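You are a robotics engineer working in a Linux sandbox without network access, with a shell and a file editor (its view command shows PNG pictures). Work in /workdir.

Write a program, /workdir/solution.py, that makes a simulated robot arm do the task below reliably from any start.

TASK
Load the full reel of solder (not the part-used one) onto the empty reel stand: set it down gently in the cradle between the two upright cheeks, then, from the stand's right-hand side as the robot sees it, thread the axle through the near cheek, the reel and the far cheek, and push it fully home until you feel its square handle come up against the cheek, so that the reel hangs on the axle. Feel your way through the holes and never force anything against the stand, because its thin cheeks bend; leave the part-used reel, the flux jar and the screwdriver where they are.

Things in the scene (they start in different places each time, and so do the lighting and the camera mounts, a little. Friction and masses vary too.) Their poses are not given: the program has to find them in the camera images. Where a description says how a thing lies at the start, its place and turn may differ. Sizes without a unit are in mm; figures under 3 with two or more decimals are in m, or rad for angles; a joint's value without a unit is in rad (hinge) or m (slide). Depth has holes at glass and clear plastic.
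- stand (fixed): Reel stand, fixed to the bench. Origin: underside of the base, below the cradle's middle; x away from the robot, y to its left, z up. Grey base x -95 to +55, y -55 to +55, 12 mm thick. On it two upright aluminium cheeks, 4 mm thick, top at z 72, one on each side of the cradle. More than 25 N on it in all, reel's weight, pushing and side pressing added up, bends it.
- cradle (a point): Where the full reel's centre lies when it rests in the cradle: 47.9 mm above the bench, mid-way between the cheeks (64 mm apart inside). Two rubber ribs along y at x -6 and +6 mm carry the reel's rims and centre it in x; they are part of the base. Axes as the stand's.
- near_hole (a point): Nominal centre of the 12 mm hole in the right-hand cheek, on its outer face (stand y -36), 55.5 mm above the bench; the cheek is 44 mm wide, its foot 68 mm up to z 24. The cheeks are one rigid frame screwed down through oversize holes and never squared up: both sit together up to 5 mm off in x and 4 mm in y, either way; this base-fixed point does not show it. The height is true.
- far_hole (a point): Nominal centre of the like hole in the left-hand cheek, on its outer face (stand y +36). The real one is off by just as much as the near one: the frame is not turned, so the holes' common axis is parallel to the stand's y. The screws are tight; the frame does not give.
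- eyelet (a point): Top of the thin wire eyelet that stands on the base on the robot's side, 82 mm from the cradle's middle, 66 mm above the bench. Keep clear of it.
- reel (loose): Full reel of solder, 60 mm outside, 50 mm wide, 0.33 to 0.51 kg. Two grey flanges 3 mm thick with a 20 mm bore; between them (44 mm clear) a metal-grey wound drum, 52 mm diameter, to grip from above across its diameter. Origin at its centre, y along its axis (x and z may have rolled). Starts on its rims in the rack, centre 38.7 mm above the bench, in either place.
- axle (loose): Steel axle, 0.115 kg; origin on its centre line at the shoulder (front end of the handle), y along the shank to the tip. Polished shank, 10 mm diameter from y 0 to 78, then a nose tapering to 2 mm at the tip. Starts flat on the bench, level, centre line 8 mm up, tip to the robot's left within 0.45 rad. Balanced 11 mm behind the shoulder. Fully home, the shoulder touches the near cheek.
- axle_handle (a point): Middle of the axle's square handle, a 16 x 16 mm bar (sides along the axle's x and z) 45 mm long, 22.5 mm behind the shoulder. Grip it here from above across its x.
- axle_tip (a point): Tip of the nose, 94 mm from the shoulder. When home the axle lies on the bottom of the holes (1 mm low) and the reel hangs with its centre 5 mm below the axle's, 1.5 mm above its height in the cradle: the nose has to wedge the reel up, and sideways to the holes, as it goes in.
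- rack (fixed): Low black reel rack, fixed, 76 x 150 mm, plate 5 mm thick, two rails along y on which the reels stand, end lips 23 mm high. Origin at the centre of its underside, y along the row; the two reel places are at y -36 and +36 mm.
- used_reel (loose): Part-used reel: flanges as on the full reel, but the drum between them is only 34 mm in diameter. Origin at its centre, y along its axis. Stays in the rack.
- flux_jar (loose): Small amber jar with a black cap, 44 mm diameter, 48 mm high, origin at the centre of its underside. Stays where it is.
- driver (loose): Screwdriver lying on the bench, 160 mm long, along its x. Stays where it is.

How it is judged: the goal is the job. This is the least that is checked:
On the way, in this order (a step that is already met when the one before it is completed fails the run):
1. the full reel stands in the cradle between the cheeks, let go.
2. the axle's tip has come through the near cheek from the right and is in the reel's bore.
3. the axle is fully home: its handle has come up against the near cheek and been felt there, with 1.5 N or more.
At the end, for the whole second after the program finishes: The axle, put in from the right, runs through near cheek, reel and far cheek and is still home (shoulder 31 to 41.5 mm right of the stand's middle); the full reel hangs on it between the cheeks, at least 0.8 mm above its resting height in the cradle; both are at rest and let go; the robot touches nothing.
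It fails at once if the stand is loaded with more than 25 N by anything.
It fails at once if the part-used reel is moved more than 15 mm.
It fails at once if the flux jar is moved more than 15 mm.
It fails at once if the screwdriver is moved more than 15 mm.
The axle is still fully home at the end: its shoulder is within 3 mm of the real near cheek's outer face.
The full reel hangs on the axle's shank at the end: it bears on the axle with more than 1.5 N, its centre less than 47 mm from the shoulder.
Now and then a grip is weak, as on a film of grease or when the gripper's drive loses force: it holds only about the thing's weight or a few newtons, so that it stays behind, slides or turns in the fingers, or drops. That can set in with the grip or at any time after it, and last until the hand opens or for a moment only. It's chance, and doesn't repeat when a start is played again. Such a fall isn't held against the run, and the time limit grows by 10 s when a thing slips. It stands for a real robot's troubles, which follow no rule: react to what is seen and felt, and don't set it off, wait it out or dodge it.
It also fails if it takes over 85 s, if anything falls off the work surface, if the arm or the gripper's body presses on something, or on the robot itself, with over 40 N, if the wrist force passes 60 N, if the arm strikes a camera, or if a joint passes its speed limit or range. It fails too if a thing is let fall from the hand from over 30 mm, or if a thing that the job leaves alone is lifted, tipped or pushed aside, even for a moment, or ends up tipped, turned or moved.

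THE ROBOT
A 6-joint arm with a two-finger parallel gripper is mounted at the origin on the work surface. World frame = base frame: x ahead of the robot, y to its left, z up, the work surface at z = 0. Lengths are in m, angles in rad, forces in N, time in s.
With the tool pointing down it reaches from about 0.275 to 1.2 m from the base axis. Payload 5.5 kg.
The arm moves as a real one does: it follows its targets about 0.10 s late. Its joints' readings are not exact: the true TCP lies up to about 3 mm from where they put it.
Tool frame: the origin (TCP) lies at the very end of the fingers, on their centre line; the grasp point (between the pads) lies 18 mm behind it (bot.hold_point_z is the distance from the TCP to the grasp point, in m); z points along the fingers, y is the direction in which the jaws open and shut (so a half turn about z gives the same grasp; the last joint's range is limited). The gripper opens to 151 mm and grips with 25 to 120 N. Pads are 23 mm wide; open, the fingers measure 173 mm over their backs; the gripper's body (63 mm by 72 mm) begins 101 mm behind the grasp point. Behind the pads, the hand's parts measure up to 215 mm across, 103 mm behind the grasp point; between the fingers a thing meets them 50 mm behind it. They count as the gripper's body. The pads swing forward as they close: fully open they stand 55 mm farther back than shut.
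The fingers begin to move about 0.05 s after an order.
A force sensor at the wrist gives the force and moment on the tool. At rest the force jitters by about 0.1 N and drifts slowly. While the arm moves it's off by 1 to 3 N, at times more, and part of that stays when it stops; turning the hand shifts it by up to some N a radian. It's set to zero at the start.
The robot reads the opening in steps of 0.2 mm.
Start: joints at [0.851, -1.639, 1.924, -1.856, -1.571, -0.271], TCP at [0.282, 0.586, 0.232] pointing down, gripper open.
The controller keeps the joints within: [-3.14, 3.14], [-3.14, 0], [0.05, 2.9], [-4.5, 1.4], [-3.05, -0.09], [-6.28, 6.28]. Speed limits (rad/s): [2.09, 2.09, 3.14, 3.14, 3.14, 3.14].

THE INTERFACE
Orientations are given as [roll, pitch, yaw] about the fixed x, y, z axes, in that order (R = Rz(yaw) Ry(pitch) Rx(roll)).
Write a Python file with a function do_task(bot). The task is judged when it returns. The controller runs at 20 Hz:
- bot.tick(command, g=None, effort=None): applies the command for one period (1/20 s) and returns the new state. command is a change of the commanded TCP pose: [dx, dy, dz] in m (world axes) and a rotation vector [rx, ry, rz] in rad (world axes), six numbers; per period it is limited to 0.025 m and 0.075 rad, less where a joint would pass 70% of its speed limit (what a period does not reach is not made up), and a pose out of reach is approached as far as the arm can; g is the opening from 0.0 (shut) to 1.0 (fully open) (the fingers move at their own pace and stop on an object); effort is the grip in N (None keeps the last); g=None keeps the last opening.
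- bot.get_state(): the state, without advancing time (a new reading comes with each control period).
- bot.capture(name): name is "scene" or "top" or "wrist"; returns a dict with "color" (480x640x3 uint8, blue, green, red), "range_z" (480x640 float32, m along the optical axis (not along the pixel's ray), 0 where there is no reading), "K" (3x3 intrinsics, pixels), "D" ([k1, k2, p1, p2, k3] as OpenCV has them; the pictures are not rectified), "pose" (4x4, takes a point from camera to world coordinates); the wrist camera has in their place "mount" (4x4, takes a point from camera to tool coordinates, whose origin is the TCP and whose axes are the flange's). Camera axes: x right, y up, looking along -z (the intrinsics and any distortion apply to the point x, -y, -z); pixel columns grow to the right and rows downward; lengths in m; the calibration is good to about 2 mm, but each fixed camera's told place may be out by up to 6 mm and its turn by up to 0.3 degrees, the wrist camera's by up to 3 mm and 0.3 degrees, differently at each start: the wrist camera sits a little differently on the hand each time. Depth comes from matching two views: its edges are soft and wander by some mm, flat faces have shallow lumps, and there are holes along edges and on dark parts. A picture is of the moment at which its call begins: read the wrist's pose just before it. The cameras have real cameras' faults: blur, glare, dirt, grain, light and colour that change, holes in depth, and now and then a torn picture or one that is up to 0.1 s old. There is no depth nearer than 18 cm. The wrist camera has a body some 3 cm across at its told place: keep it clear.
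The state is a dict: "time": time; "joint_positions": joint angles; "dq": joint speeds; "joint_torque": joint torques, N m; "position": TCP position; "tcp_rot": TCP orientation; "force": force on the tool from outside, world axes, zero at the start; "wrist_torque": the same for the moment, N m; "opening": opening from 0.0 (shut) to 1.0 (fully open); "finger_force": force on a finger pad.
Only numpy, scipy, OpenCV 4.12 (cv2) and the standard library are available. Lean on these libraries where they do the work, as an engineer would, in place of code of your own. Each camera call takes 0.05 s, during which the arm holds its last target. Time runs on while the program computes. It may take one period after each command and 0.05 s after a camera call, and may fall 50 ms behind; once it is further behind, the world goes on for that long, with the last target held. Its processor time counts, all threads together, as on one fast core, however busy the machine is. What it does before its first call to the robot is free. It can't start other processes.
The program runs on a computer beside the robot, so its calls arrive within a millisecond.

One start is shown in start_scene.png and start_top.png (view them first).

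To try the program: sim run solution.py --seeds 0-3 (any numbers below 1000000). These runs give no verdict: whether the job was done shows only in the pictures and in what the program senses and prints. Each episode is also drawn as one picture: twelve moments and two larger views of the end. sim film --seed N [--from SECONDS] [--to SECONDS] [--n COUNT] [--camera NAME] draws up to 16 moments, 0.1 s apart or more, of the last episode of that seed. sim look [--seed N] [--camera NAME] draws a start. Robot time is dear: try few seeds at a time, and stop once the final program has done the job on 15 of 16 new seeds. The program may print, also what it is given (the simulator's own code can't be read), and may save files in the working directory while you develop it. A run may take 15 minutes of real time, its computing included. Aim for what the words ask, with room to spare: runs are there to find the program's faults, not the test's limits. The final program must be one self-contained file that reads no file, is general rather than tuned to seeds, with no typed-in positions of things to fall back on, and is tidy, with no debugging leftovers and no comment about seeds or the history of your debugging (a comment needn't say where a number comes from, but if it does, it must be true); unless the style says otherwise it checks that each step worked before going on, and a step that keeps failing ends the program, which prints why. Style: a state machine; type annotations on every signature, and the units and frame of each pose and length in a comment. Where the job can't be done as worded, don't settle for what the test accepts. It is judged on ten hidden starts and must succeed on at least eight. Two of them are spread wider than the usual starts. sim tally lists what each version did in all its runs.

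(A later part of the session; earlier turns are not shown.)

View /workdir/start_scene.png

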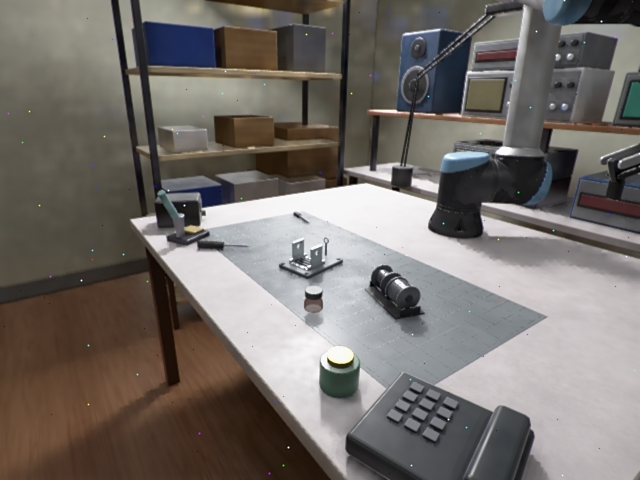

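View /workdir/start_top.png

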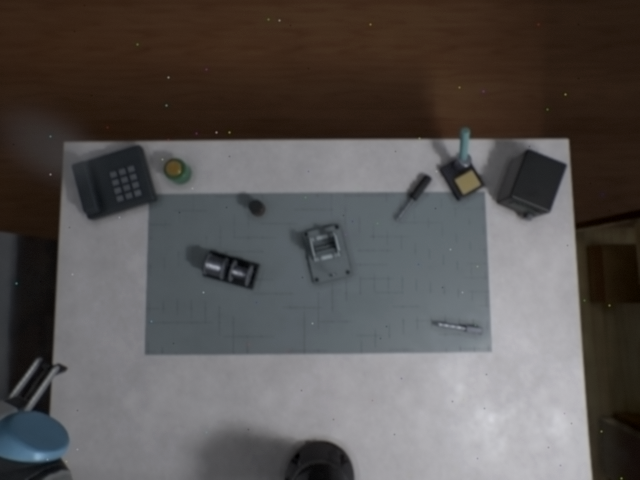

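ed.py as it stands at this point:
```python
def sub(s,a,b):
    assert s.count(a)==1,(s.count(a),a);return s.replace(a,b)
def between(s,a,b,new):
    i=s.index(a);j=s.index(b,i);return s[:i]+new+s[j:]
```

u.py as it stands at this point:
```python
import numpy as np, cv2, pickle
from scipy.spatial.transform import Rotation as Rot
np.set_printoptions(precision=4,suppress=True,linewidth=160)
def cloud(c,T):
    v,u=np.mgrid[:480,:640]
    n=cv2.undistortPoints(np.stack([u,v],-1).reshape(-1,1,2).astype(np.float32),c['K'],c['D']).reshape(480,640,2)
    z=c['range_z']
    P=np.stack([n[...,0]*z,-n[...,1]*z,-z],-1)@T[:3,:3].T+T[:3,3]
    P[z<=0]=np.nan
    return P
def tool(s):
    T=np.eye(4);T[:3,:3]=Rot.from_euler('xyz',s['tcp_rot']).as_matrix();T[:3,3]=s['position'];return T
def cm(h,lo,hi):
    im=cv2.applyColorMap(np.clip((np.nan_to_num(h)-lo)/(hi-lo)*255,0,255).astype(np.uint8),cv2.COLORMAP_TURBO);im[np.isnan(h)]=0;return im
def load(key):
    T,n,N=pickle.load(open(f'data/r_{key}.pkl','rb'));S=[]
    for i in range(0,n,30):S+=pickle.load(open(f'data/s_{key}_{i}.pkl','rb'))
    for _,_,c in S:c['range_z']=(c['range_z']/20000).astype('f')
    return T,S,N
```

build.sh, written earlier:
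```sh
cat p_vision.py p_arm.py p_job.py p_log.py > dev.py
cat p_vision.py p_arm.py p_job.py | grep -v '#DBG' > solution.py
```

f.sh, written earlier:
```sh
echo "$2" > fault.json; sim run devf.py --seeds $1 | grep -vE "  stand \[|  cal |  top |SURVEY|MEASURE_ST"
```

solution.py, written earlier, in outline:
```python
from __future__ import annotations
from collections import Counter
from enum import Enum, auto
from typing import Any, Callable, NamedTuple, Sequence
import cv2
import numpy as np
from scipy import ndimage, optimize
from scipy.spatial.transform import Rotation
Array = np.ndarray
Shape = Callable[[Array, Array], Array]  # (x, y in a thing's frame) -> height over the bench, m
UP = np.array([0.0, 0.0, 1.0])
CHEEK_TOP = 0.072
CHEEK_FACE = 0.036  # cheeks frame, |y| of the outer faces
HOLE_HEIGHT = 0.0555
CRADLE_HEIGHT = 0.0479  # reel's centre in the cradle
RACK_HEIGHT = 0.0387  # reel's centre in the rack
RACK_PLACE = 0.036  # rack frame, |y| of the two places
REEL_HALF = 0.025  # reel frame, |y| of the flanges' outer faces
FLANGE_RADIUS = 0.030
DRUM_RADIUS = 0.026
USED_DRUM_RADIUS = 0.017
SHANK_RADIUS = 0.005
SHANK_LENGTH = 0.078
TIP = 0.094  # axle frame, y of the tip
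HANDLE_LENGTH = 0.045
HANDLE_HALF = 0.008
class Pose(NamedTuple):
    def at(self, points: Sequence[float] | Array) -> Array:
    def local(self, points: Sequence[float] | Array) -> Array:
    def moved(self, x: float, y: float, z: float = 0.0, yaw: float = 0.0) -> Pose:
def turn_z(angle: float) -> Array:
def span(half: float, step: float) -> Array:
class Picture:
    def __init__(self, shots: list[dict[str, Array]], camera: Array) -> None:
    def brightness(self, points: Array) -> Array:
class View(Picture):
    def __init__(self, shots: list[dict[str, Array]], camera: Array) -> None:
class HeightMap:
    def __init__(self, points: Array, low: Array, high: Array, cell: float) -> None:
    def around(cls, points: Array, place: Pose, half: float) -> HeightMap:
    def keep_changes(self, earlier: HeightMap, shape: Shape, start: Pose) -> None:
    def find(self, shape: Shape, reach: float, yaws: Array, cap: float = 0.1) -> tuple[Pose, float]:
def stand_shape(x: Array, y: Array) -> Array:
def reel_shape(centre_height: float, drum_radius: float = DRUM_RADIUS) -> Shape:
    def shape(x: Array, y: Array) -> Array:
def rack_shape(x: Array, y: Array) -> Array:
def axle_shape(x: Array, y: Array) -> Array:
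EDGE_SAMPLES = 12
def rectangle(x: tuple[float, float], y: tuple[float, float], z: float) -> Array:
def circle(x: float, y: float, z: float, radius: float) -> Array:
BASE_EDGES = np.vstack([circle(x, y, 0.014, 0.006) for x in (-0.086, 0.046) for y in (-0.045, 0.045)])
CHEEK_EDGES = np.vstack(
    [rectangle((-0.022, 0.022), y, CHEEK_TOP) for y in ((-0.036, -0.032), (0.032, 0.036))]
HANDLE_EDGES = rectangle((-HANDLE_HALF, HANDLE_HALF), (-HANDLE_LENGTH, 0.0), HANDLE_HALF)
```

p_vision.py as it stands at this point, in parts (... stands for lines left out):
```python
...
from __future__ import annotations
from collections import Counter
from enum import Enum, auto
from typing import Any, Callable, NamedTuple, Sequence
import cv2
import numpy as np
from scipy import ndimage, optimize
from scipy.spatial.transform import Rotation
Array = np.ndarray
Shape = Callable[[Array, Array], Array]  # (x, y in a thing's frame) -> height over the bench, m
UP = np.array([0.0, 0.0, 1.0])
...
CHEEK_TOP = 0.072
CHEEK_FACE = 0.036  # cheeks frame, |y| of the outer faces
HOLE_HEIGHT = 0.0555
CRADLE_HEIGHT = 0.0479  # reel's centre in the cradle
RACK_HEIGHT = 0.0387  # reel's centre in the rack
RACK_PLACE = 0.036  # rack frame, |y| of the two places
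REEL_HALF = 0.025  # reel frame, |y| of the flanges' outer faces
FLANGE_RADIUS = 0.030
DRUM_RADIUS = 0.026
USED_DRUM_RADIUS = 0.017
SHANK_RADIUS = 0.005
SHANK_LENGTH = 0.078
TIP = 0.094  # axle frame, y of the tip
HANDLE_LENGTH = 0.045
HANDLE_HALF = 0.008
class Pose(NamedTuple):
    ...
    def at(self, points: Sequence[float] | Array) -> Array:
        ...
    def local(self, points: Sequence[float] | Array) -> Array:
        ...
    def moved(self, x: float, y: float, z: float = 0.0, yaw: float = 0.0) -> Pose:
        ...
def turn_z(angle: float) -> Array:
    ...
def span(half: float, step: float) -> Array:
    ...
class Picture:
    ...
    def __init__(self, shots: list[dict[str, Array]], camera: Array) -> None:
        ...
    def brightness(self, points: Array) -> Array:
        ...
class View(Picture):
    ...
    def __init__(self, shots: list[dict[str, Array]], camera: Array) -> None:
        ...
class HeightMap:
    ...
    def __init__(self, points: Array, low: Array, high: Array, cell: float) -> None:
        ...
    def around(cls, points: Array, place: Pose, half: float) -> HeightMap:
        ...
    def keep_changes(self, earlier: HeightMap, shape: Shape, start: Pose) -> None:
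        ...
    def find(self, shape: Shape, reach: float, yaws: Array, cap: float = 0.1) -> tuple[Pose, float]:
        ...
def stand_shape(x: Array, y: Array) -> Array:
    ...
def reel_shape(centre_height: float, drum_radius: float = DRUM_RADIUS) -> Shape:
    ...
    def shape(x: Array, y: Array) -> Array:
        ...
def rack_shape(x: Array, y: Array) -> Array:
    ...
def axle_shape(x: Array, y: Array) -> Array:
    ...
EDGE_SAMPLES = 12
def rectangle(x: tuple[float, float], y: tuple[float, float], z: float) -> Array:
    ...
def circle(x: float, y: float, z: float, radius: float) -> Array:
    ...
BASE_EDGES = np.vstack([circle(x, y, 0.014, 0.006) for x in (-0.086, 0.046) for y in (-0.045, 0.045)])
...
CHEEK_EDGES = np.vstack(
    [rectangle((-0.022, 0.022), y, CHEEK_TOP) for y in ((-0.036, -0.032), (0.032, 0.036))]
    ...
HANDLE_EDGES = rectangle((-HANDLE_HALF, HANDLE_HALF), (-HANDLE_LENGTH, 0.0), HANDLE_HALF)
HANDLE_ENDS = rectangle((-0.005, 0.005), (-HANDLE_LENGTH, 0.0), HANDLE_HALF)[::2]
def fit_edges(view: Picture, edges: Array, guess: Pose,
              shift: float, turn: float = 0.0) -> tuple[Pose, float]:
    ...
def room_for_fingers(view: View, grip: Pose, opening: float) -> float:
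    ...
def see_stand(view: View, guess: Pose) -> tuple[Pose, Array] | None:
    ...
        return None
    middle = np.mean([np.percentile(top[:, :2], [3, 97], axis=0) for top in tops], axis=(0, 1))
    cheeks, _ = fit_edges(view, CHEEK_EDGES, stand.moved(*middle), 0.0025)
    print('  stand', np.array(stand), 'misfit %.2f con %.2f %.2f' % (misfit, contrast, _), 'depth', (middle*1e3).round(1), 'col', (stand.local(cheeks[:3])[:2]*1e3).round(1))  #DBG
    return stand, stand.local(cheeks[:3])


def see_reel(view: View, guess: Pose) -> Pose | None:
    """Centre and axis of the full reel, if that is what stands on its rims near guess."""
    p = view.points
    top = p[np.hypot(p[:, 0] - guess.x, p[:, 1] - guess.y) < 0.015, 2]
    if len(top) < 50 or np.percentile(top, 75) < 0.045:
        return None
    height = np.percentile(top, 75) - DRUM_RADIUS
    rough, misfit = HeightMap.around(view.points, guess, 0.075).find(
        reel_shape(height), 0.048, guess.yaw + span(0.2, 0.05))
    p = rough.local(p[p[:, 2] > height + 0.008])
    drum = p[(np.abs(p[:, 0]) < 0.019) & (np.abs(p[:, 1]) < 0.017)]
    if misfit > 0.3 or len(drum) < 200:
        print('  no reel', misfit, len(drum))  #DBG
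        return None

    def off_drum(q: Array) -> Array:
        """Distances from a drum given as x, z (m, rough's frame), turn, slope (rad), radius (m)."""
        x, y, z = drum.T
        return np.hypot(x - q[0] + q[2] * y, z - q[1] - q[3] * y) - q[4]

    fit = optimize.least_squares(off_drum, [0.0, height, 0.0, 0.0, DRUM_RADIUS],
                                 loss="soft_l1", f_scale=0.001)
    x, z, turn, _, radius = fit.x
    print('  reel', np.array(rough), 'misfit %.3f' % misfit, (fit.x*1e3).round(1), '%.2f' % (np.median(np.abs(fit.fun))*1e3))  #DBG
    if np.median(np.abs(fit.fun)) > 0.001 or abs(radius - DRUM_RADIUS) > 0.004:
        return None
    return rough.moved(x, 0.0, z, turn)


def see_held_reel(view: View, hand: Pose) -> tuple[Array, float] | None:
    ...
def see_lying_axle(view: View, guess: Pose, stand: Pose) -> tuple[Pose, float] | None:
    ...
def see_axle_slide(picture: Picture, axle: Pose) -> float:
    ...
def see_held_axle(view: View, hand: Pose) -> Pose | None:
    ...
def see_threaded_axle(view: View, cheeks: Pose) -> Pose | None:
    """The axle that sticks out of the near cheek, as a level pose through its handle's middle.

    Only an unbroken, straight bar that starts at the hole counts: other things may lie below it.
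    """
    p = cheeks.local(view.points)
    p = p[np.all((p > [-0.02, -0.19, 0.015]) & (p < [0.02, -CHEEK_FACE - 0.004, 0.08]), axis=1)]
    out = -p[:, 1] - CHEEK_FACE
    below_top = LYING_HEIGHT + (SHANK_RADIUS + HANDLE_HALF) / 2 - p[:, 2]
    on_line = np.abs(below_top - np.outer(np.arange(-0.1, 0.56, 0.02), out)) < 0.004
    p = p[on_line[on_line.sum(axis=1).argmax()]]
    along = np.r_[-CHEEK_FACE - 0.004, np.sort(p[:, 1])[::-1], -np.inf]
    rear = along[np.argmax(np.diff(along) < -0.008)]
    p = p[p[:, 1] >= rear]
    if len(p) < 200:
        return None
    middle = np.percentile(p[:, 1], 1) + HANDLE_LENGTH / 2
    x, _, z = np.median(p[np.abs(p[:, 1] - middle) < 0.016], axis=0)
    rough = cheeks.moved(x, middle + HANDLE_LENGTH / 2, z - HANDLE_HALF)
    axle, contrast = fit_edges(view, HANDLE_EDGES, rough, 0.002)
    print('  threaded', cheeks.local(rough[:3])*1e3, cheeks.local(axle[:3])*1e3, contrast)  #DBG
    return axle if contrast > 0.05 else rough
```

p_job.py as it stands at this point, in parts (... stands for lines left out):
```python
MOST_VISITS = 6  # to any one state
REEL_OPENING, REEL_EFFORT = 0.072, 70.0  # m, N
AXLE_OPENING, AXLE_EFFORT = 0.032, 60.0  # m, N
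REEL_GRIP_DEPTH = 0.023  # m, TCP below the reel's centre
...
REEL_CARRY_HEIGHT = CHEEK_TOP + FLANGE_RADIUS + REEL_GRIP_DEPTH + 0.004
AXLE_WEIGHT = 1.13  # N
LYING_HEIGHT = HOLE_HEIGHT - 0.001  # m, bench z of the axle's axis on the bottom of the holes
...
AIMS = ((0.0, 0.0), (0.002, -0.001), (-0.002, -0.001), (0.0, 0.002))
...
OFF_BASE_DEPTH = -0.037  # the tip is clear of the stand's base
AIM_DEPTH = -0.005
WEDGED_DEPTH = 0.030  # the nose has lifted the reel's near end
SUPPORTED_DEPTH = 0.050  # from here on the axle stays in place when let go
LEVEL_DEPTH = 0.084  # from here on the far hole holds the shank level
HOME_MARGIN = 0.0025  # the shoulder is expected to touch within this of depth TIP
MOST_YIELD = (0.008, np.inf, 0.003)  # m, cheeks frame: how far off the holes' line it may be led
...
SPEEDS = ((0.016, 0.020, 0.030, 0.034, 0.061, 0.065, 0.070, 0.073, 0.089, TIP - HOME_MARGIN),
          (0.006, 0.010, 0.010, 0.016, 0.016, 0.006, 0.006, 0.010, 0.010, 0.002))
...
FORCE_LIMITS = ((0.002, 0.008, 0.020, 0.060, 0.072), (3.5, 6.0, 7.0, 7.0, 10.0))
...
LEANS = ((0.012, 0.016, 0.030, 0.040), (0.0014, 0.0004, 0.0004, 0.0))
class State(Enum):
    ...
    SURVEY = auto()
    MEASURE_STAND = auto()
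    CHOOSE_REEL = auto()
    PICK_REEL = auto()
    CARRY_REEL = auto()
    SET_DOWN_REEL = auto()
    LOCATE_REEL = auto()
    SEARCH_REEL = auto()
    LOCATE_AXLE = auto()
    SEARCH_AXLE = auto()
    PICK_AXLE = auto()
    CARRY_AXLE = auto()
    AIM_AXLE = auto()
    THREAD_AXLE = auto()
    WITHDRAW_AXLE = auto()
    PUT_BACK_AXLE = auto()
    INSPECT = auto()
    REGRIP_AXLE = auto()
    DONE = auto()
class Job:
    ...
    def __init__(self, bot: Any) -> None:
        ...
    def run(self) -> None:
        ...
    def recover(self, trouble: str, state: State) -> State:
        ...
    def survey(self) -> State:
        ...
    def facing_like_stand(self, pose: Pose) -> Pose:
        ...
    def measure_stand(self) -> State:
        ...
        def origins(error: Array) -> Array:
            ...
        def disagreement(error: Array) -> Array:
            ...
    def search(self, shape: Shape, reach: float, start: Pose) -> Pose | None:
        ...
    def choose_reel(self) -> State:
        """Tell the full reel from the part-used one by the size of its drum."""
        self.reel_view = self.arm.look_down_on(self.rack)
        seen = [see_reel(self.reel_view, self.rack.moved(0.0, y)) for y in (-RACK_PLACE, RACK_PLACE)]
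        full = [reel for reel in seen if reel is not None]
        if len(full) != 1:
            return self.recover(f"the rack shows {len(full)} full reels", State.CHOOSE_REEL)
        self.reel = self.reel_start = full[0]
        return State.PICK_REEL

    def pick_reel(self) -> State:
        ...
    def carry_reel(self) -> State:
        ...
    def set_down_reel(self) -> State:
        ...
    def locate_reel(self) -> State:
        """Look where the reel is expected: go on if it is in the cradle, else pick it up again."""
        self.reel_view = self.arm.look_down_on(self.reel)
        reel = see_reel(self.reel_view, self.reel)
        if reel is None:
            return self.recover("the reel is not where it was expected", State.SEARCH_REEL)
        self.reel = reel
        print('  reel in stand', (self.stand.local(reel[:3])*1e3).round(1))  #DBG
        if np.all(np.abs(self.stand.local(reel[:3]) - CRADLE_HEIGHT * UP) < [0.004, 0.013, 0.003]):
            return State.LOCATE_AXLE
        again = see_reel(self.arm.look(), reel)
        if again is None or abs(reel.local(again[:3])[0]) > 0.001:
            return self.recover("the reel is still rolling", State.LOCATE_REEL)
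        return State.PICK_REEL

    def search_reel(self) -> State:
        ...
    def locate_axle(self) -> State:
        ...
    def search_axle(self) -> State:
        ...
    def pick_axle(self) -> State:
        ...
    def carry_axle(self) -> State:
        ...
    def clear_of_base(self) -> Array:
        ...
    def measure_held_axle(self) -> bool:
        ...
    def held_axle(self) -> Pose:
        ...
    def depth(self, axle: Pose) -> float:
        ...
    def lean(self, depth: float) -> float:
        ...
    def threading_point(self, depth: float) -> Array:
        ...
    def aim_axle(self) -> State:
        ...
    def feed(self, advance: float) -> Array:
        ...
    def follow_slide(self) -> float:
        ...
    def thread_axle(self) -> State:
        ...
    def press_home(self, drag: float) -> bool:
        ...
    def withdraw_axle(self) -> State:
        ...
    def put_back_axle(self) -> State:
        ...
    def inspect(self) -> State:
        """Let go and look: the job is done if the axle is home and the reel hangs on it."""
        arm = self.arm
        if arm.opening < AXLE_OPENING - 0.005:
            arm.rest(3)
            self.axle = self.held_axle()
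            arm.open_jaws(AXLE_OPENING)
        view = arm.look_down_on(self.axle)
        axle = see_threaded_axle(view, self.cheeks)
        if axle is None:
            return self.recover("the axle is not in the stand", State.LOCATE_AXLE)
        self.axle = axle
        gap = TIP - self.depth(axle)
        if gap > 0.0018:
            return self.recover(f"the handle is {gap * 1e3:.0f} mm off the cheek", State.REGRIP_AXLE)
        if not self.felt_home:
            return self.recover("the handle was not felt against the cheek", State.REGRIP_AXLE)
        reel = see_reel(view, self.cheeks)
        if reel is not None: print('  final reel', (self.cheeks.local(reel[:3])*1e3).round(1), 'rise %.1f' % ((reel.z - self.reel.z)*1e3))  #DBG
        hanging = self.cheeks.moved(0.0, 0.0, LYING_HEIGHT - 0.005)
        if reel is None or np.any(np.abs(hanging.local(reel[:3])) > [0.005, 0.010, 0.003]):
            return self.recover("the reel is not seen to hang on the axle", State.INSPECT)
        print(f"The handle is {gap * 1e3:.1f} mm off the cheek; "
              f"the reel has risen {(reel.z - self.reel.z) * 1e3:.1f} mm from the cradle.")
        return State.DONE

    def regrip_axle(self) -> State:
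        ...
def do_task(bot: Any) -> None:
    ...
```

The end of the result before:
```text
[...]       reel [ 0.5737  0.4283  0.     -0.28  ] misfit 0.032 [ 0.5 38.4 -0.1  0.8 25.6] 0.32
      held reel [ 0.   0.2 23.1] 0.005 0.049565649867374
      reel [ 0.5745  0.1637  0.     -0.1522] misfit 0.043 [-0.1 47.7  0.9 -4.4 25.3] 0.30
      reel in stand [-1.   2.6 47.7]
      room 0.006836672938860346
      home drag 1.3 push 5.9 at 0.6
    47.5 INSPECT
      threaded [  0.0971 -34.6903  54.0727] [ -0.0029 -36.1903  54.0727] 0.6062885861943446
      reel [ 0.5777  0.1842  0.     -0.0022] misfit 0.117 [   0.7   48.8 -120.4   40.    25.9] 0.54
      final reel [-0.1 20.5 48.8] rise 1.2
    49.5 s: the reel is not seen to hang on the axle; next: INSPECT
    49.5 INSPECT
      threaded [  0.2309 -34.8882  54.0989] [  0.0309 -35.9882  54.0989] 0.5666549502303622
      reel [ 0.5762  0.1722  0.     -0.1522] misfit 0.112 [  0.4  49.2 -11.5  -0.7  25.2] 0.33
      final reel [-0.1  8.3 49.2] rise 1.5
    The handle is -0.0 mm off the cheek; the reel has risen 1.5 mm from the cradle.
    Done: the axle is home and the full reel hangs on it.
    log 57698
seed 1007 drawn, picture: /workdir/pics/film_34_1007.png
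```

```bash
cd /workdir; python3 - <<'E'
from ed import *
s=open('p_vision.py').read()
s=sub(s,"def see_reel(view: View, guess: Pose)","def see_reel(view: View, guess: Pose, cheeks: Pose)")
s=sub(s,"    p = view.points\n    top =",'''    p = view.points.copy()
    on_cheeks = np.abs(np.abs(cheeks.local(p)[:, :2]) - [0.0, CHEEK_FACE]) < [0.026, 0.004]
    p[on_cheeks.all(axis=1), 2] = 0.0  # a cheek would pass for a flange
    top =''')
s=sub(s,"    middle = np.percentile(p[:, 1], 1) + HANDLE_LENGTH / 2\n","    middle = rear + HANDLE_LENGTH / 2\n")
s=sub(s,"fit_edges(view, HANDLE_EDGES, rough, 0.002)","fit_edges(view, HANDLE_EDGES, rough, 0.0025)")
open('p_vision.py','w').write(s)
s=open('p_job.py').read()
s=sub(s,"see_reel(self.reel_view, self.rack.moved(0.0, y)) for y in","see_reel(self.reel_view, self.rack.moved(0.0, y), self.cheeks)\n                for y in")
s=sub(s,"see_reel(self.reel_view, self.reel)","see_reel(self.reel_view, self.reel, self.cheeks)")
s=sub(s,"see_reel(self.arm.look(), reel)","see_reel(self.arm.look(), reel, self.cheeks)")
s=sub(s,"see_reel(view, self.cheeks)","see_reel(view, self.stand, self.cheeks)")
s=sub(s,"[0.005, 0.010, 0.003]","[0.006, 0.011, 0.003]")
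open('p_job.py','w').write(s)
E
sh build.sh; cat > a3.py <<'E'
from u import *
from solution import *
import glob
for f in sorted(glob.glob('data/r_*.pkl')):
  key=f[7:-4];T,S,N=load(key)
  tops=[c for n,_,c in S[:6] if n=='top'];k=1+len(tops)
  H=HeightMap(View(tops,tops[0]['pose']).points,np.array([.15,-.75]),np.array([1.0,.75]),.004)
  st,_=H.find(stand_shape,.12,span(.9,.05),.025)
  ax,m1=H.find(axle_shape,.105,span(.9,.05))
  i,j=((np.array(ax[:2])-H.low)/.004).astype(int);H.height[i-14:i+14,j-14:j+26]=0;_,m2=H.find(axle_shape,.105,span(.9,.05))
  vw=lambda i:View([c for _,_,c in S[i:i+3]],tool(S[i][1])@S[i][2]['mount'])
  st,off=see_stand(vw(k+3),st);C=st.moved(*off)
  out=[]
  for i in range(k+20,len(S)-2):
    if S[i][0]=='wrist' and S[i][1]['opening']>.95 and S[i+2][1]['time']-S[i][1]['time']<.15:
      v=vw(i);a=see_threaded_axle(v,C);r=see_reel(v,st,C)
      out.append((None if a is None else (C.local(a[:3])*1e3).round(1).tolist(),None if r is None else (C.local(r[:3])*1e3).round(1).tolist()))
  print(key,'axle %.2f next %.2f'%(m1,m2),out)
E
python3 a3.py
```

```text
25884 axle 0.11 next 0.69 [([0.2, -36.2, 54.0], [0.1, 8.0, 49.0])]
30144 axle 0.12 next 0.68 [([0.0, -36.0, 53.9], [-0.0, 8.1, 49.2])]
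36050 axle 0.14 next 0.61 [(None, None), (None, [3.4, -1.4, 48.0]), (None, None), (None, None), (None, None), ([-0.4, -51.9, 55.2], [0.8, -0.2, 48.1]), ([0.0, -36.3, 54.1], [0.1, 8.5, 49.1])]
36507 axle 0.11 next 0.55 [([-3.6, -106.6, 16.8], None), ([0.1, -36.4, 54.1], [-0.0, 8.0, 49.2])]
39041 axle 0.10 next 0.69 [([0.2, -36.5, 54.1], [0.2, 8.5, 48.9])]
39454 axle 0.14 next 0.64 [([0.4, -36.1, 54.0], [-0.0, 7.9, 48.9])]
39998 axle 0.11 next 0.70 [(None, None), ([0.2, -35.9, 54.1], [0.0, 7.5, 49.0])]
40518 axle 0.13 next 0.60 [([0.3, -36.0, 54.4], [0.2, 6.7, 49.2])]
48676 axle 0.19 next 0.57 [(None, [1.9, -0.2, 47.6]), (None, None), (None, None), (None, None), (None, None), (None, None)]
53547 axle 0.10 next 0.62 [([0.3, -36.4, 54.1], [-0.1, 7.6, 49.2])]
57698 axle 0.13 next 0.59 [([0.2, -36.0, 54.1], [0.2, 18.8, 49.2]), ([0.3, -35.9, 54.1], [0.1, 8.2, 49.1])]
59732 axle 0.15 next 0.73 [([0.3, -36.2, 54.1], [-0.1, 7.8, 48.9])]
60243 axle 0.11 next 0.72 [([-0.1, -36.4, 54.1], [0.2, 7.7, 49.3])]
61041 axle 0.13 next 0.61 [([0.2, -36.5, 54.1], [0.1, 8.6, 49.2])]
63376 axle 0.14 next 0.60 []
65895 axle 0.09 next 0.54 [([0.1, -36.0, 54.1], [0.0, 8.0, 49.3])]
66208 axle 0.11 next 0.58 [([-0.0, -36.3, 54.0], [0.0, 8.7, 49.1])]
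67100 axle 0.16 next 0.67 [(None, None), ([0.0, -41.6, 54.1], [0.1, 8.7, 49.0]), ([-0.0, -36.1, 54.1], [0.1, 7.1, 49.1])]
```

```bash
cd /workdir; sed -i 's/HeightMap.around(view.points, guess, 0.075)/HeightMap.around(p, guess, 0.075)/' p_vision.py; sh build.sh; python3 a3.py | cut -c1-6,28-
```

```text
25884 ([0.2, -36.2, 54.0], [0.1, 6.5, 49.0])]
30144 ([0.0, -36.0, 53.9], [-0.0, 6.3, 49.2])]
36050 (None, None), (None, [3.4, -1.4, 48.0]), (None, None), (None, None), (None, None), ([-0.4, -51.9, 55.2], [0.8, -0.2, 48.1]), ([0.0, -36.3, 54.1], [0.1, 7.0, 49.1])]
36507 ([-3.6, -106.6, 16.8], None), ([0.1, -36.4, 54.1], [-0.0, 6.5, 49.1])]
39041 ([0.2, -36.5, 54.1], [0.1, 7.0, 49.0])]
39454 ([0.4, -36.1, 54.0], [-0.0, 6.4, 48.9])]
39998 (None, None), ([0.2, -35.9, 54.1], [0.0, 7.5, 49.0])]
40518 ([0.3, -36.0, 54.4], [0.2, 6.7, 49.2])]
48676 (None, [1.9, -0.2, 47.6]), (None, None), (None, None), (None, None), (None, None), (None, None)]
53547 ([0.3, -36.4, 54.1], [-0.1, 6.1, 49.2])]
57698 ([0.2, -36.0, 54.1], [0.1, 6.8, 48.9]), ([0.3, -35.9, 54.1], [0.1, 6.8, 49.2])]
59732 ([0.3, -36.2, 54.1], [-0.0, 6.3, 49.0])]
60243 ([-0.1, -36.4, 54.1], [0.2, 6.2, 49.3])]
61041 ([0.2, -36.5, 54.1], [0.1, 7.1, 49.1])]
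63376 ]
65895 ([0.1, -36.0, 54.1], [0.0, 6.6, 49.2])]
66208 ([-0.0, -36.3, 54.0], [-0.0, 7.1, 49.3])]
67100 (None, None), ([0.0, -41.6, 54.1], [0.1, 7.1, 49.0]), ([-0.0, -36.1, 54.1], [0.1, 7.1, 49.1])]
```

```bash
cd /workdir; grep -cE "DBG|dbg|seed" solution.py; sim run solution.py --seeds 2000-2007 | grep -vE "drawn|printed"
```

```text
0
seed 2000: ran (50.52 s, 0.92 s of it while the program computed)
  peaks (forces smoothed over 0.04 s; joint_speed as a share of its limit): {'wrist_N': 10.27, 'joint_speed': 0.49}
    The handle is 0.0 mm off the cheek; the reel has risen 1.6 mm from the cradle.
    Done: the axle is home and the full reel hangs on it.
seed 2001: ran (56.64 s, 1.04 s of it while the program computed)
  peaks (forces smoothed over 0.04 s; joint_speed as a share of its limit): {'wrist_N': 10.15, 'joint_speed': 0.44}
    44.7 s: the axle slides in the fingers; next: INSPECT
    46.8 s: the handle is 8 mm off the cheek; next: REGRIP_AXLE
    The handle is 0.1 mm off the cheek; the reel has risen 1.6 mm from the cradle.
    Done: the axle is home and the full reel hangs on it.
seed 2002: ran (56.63 s, 0.92 s of it while the program computed)
  peaks (forces smoothed over 0.04 s; joint_speed as a share of its limit): {'wrist_N': 11.14, 'joint_speed': 0.45}
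    44.2 s: the axle slides in the fingers; next: INSPECT
    46.3 s: the handle is 13 mm off the cheek; next: REGRIP_AXLE
    The handle is 0.6 mm off the cheek; the reel has risen 1.1 mm from the cradle.
    Done: the axle is home and the full reel hangs on it.
seed 2003: ran (50.41 s, 0.96 s of it while the program computed)
  peaks (forces smoothed over 0.04 s; joint_speed as a share of its limit): {'wrist_N': 9.79, 'joint_speed': 0.44}
    The handle is 0.4 mm off the cheek; the reel has risen 1.3 mm from the cradle.
    Done: the axle is home and the full reel hangs on it.
seed 2004: ran (50.65 s, 0.9 s of it while the program computed)
  peaks (forces smoothed over 0.04 s; joint_speed as a share of its limit): {'wrist_N': 14.07, 'joint_speed': 0.46}
    The handle is 0.3 mm off the cheek; the reel has risen 1.1 mm from the cradle.
    Done: the axle is home and the full reel hangs on it.
seed 2005: ran (51.58 s, 1.02 s of it while the program computed)
  peaks (forces smoothed over 0.04 s; joint_speed as a share of its limit): {'wrist_N': 8.05, 'joint_speed': 0.44}
    The handle is 0.2 mm off the cheek; the reel has risen 1.4 mm from the cradle.
    Done: the axle is home and the full reel hangs on it.
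seed 2006: ran (50.88 s, 0.97 s of it while the program computed)
  peaks (forces smoothed over 0.04 s; joint_speed as a share of its limit): {'wrist_N': 10.82, 'joint_speed': 0.44}
    The handle is 0.1 mm off the cheek; the reel has risen 1.3 mm from the cradle.
    Done: the axle is home and the full reel hangs on it.
seed 2007: ran (53.27 s, 1.02 s of it while the program computed)
  peaks (forces smoothed over 0.04 s; joint_speed as a share of its limit): {'wrist_N': 9.3, 'joint_speed': 0.49}
    The handle is 0.5 mm off the cheek; the reel has risen 2.0 mm from the cradle.
    Done: the axle is home and the full reel hangs on it.
8 run
```

```bash
cd /workdir; a=$(sim film --seed 2001 --from 42.2 --to 44.7 --n 3 --camera wrist | sed 's/picture: //'); b=$(sim film --seed 2002 --from 41.7 --to 44.2 --n 3 --camera wrist | sed 's/picture: //'); python3 -c "
import cv2,numpy as np
r=[]
for f in ['$a','$b']:
  I=cv2.imread(f);print(I.shape)
  n=3 if I.shape[1]/I.shape[0]>3 else 2;w=I.shape[1]//n;h=w*3//4
  for k in range(3):
    t=I[k//n*h:k//n*h+h,k%n*w:k%n*w+w];r.append(cv2.resize(t[int(.33*h):int(.68*h),int(.43*w):int(.54*w)],(320,760),interpolation=cv2.INTER_CUBIC))
cv2.imwrite('m.png',np.hstack(r))"; sim run solution.py --seeds 2008-2015 | grep -vE "printed"
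```

View /workdir/m.png

```text
(900, 1200, 3)
(900, 1200, 3)
seed 2008: ran (66.07 s, 0.97 s of it while the program computed)
  peaks (forces smoothed over 0.04 s; joint_speed as a share of its limit): {'wrist_N': 8.99, 'joint_speed': 0.54}
    43.7 s: the axle slides in the fingers; next: INSPECT
    45.7 s: the handle is 12 mm off the cheek; next: REGRIP_AXLE
    55.7 s: the handle is 5 mm off the cheek; next: REGRIP_AXLE
    The handle is 0.2 mm off the cheek; the reel has risen 1.2 mm from the cradle.
    Done: the axle is home and the full reel hangs on it.
seed 2009: ran (49.98 s, 0.98 s of it while the program computed)
  peaks (forces smoothed over 0.04 s; joint_speed as a share of its limit): {'wrist_N': 15.24, 'joint_speed': 0.49}
    The handle is 0.7 mm off the cheek; the reel has risen 2.0 mm from the cradle.
    Done: the axle is home and the full reel hangs on it.
seed 2010: ran (51.22 s, 0.92 s of it while the program computed)
  peaks (forces smoothed over 0.04 s; joint_speed as a share of its limit): {'wrist_N': 8.08, 'joint_speed': 0.5}
    The handle is 0.4 mm off the cheek; the reel has risen 1.4 mm from the cradle.
    Done: the axle is home and the full reel hangs on it.
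seed 2011: ran (52.13 s, 0.97 s of it while the program computed)
  peaks (forces smoothed over 0.04 s; joint_speed as a share of its limit): {'wrist_N': 8.98, 'joint_speed': 0.44}
    The handle is 0.1 mm off the cheek; the reel has risen 1.0 mm from the cradle.
    Done: the axle is home and the full reel hangs on it.
seed 2012: ran (52.22 s, 1.17 s of it while the program computed)
  peaks (forces smoothed over 0.04 s; joint_speed as a share of its limit): {'wrist_N': 12.64, 'joint_speed': 0.45}
    The handle is 0.3 mm off the cheek; the reel has risen 1.3 mm from the cradle.
    Done: the axle is home and the full reel hangs on it.
seed 2013: ran (51.5 s, 0.8 s of it while the program computed)
  peaks (forces smoothed over 0.04 s; joint_speed as a share of its limit): {'wrist_N': 8.66, 'joint_speed': 0.51}
    The handle is 0.4 mm off the cheek; the reel has risen 1.5 mm from the cradle.
    Done: the axle is home and the full reel hangs on it.
seed 2014: ran (51.87 s, 0.87 s of it while the program computed)
  peaks (forces smoothed over 0.04 s; joint_speed as a share of its limit): {'wrist_N': 11.34, 'joint_speed': 0.46}
    The handle is 0.6 mm off the cheek; the reel has risen 1.2 mm from the cradle.
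    Done: the axle is home and the full reel hangs on it.
seed 2015: ran (51.48 s, 0.92 s of it while the program computed)
  peaks (forces smoothed over 0.04 s; joint_speed as a share of its limit): {'wrist_N': 8.96, 'joint_speed': 0.44}
    The handle is 0.0 mm off the cheek; the reel has risen 1.5 mm from the cradle.
    Done: the axle is home and the full reel hangs on it.
seed 2008 drawn, picture: /workdir/pics/film_50_2008.png
seed 2009 drawn, picture: /workdir/pics/film_50_2009.png
seed 2010 drawn, picture: /workdir/pics/film_50_2010.png
seed 2011 drawn, picture: /workdir/pics/film_50_2011.png
seed 2012 drawn, picture: /workdir/pics/film_50_2012.png
seed 2013 drawn, picture: /workdir/pics/film_50_2013.png
seed 2014 drawn, picture: /workdir/pics/film_50_2014.png
seed 2015 drawn, picture: /workdir/pics/film_50_2015.png
8 run
```

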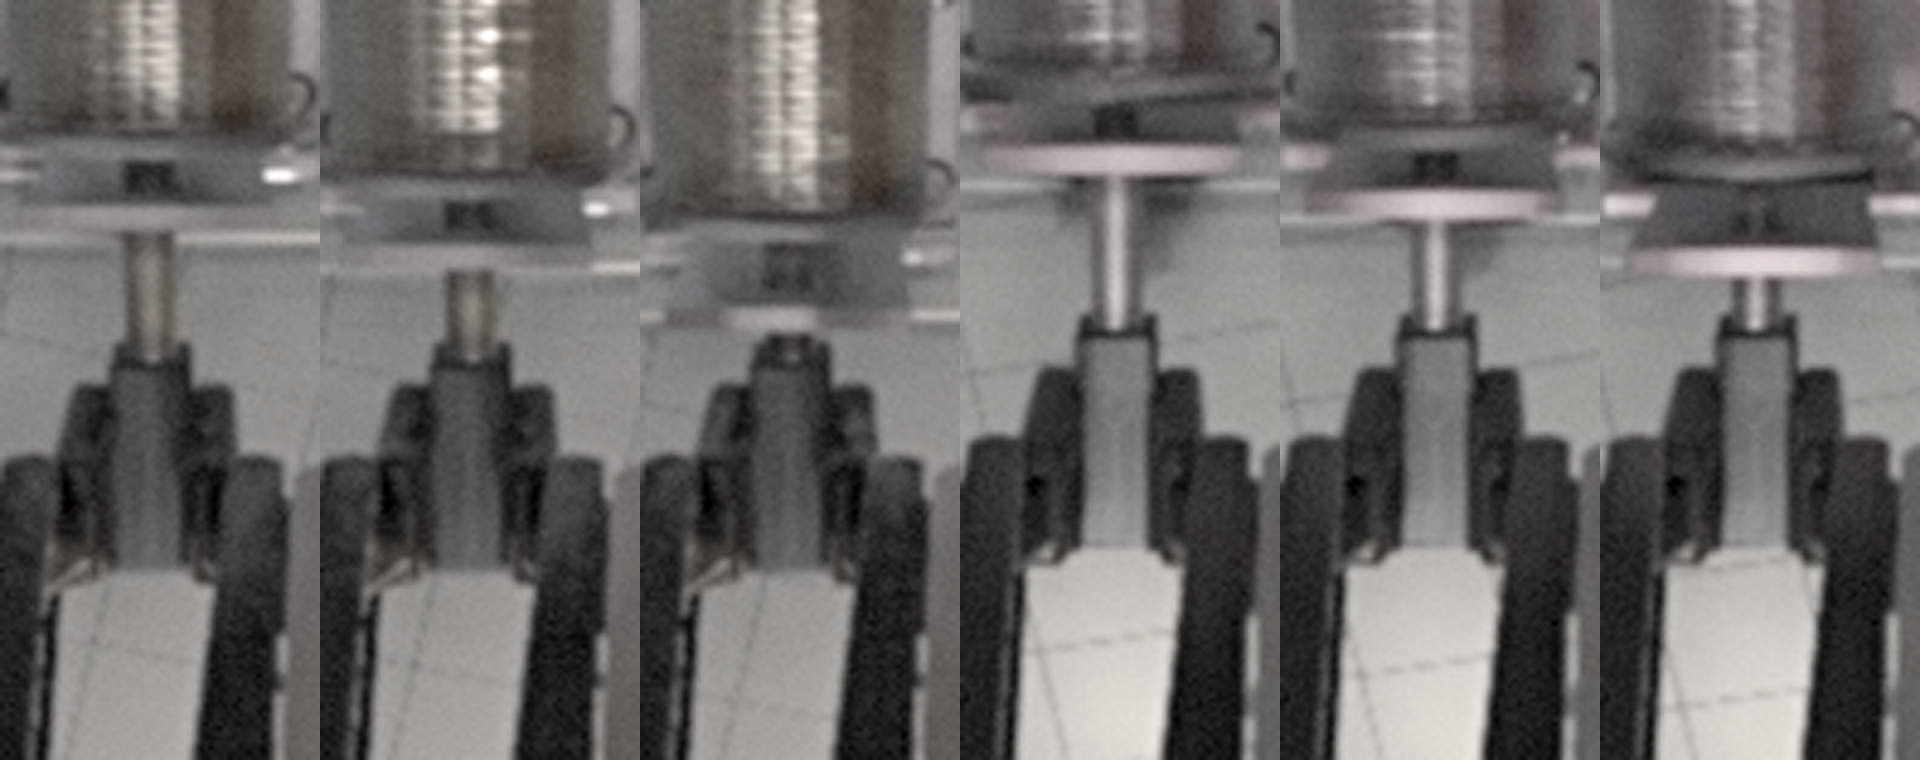

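```bash
cd /workdir; python3 -c "
import cv2,numpy as np,glob
r=[cv2.resize(cv2.imread(glob.glob(f'pics/film_*_{s}.png')[0])[675:865,180:380],(400,380),interpolation=cv2.INTER_CUBIC) for s in range(2000,2016)]
cv2.imwrite('pics/ends.png',np.vstack([np.hstack(r[i:i+4]) for i in range(0,16,4)]))"; sim tally solution.py | tail -20; rm -rf data __pycache__; mkdir -p dev; mv a?.py probe?.py p_*.py dev.py devf.py u.py lg.py ed.py f.sh build.sh fault.json m*.png o1.txt dev/; ls
```

View /workdir/pics/ends.png

```text
versions 1-2: 3 runs
version 3, dev.py: 1 runs, on seeds 1; peak wrist force 9 N, highest fall 0 mm, largest shift of a thing to be left alone 0 mm
version 4, dev.py: 1 runs, on seeds 1; peak wrist force 25 N, highest fall 0 mm, largest shift of a thing to be left alone 0 mm
version 5, dev.py: 1 runs, on seeds 2; peak wrist force 16 N, highest fall 0 mm, largest shift of a thing to be left alone 0 mm
version 6, dev.py: 8 runs, on seeds 3-10; peak wrist force 14 N, highest fall 0 mm, largest shift of a thing to be left alone 0 mm
version 7, devf.py: 2 runs, on seeds 11-12; peak wrist force 11 N, highest fall 63 mm, largest shift of a thing to be left alone 0 mm
version 8, devf.py: 2 runs, on seeds 12-13; peak wrist force 28 N, highest fall 42 mm, largest shift of a thing to be left alone 3 mm
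version 9, devf.py: 2 runs, on seeds 13-14; peak wrist force 10 N, highest fall 29 mm, largest shift of a thing to be left alone 6 mm
version 10, devf.py: 3 runs, on seeds 15-17; peak wrist force 12 N, highest fall 8 mm, largest shift of a thing to be left alone 0 mm
version 11, devf.py: 1 runs, on seeds 16; peak wrist force 8 N, highest fall 32 mm, largest shift of a thing to be left alone 0 mm
version 12, solution.py: 8 runs, on seeds 1000-1007; peak wrist force 60 N, highest fall 0 mm, largest shift of a thing to be left alone 47 mm
version 13, dev.py: 2 runs, on seeds 1003,1007; peak wrist force 10 N, highest fall 0 mm, largest shift of a thing to be left alone 0 mm
version 14, solution.py as it stands: 16 runs, on seeds 2000-2015; peak wrist force 15 N, highest fall 0 mm, largest shift of a thing to be left alone 0 mm
dev
pics
solution.py
start_scene.png
start_top.png
```

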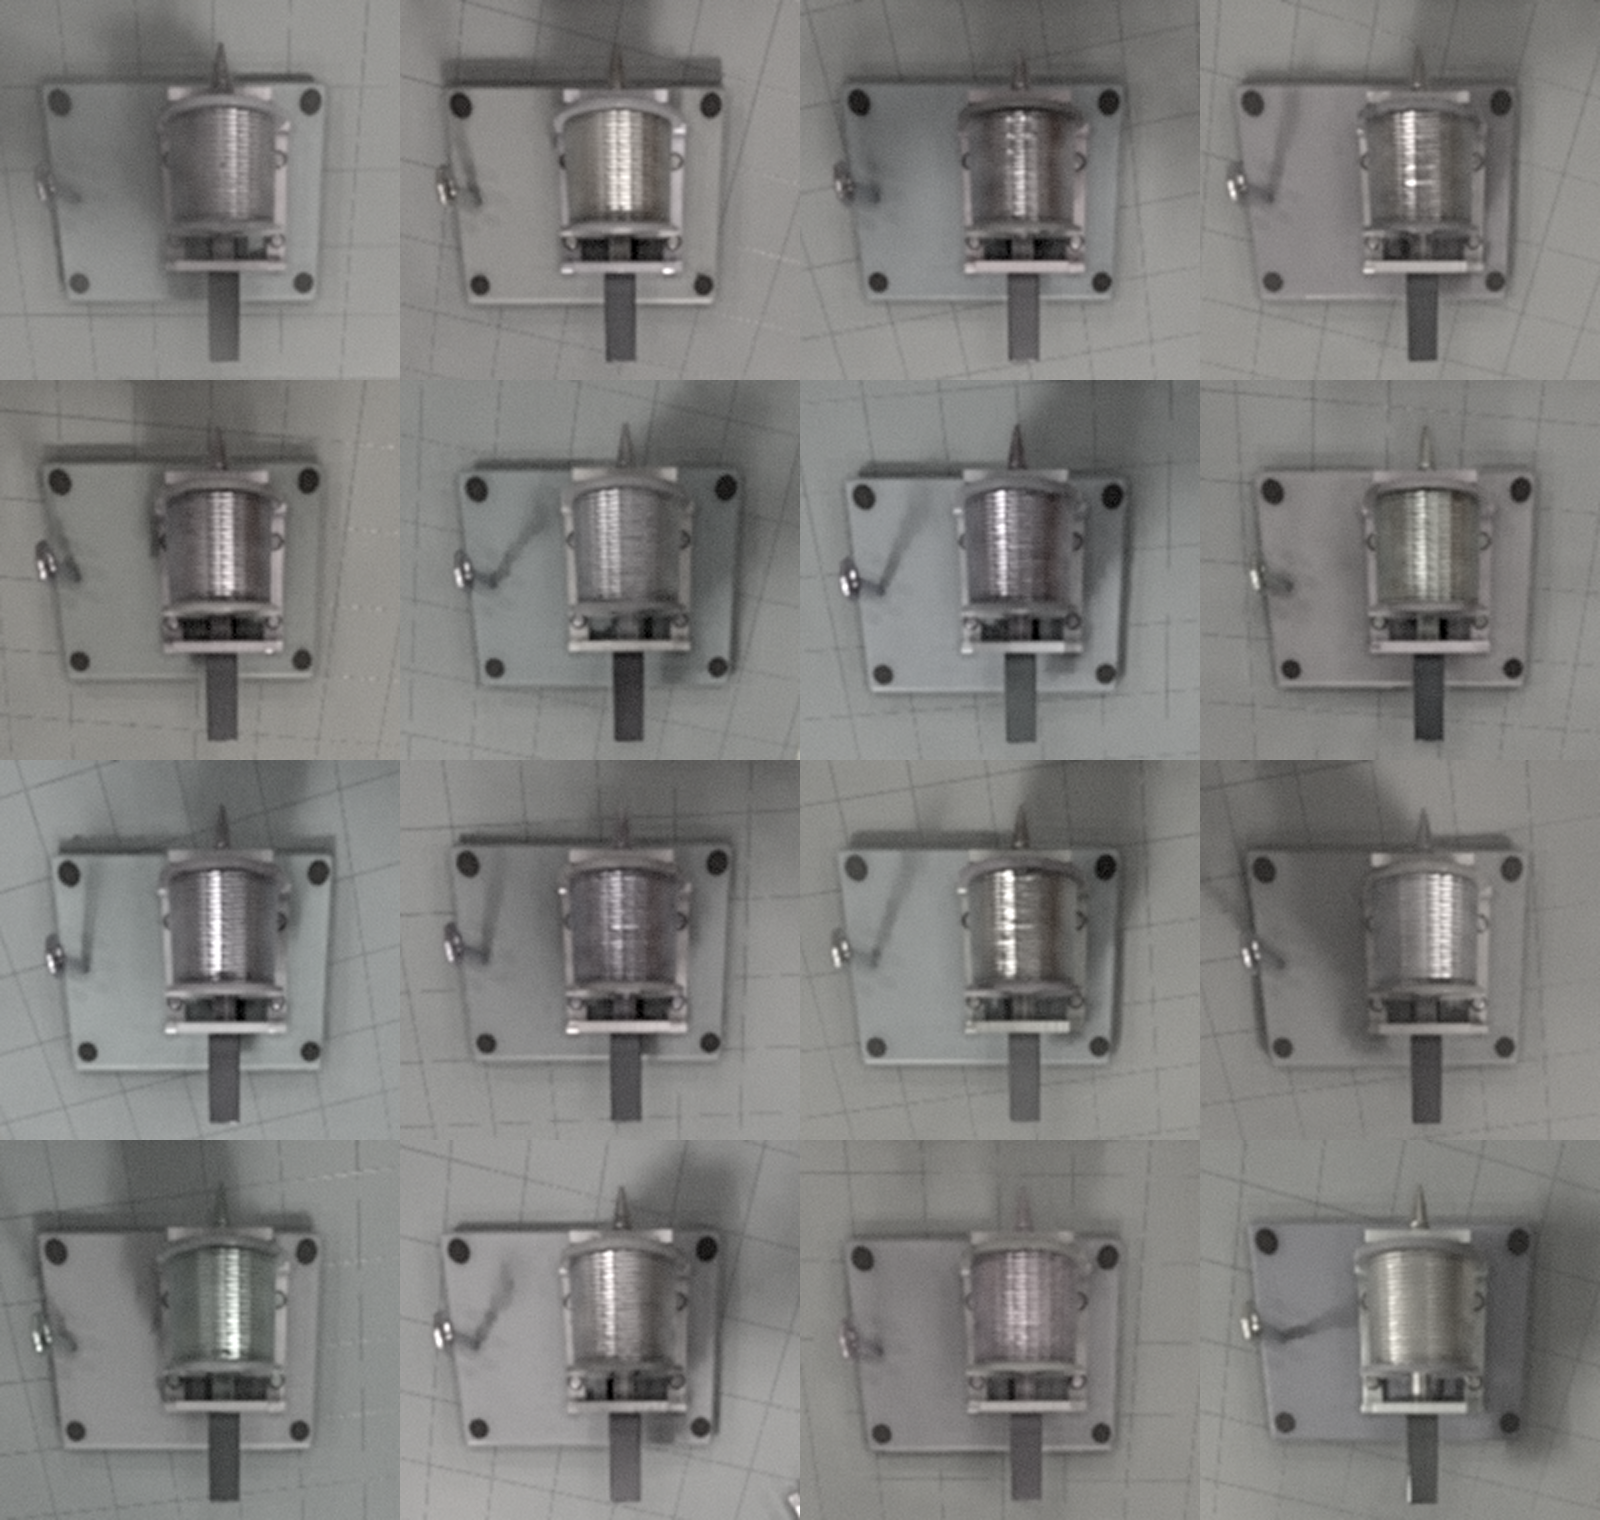

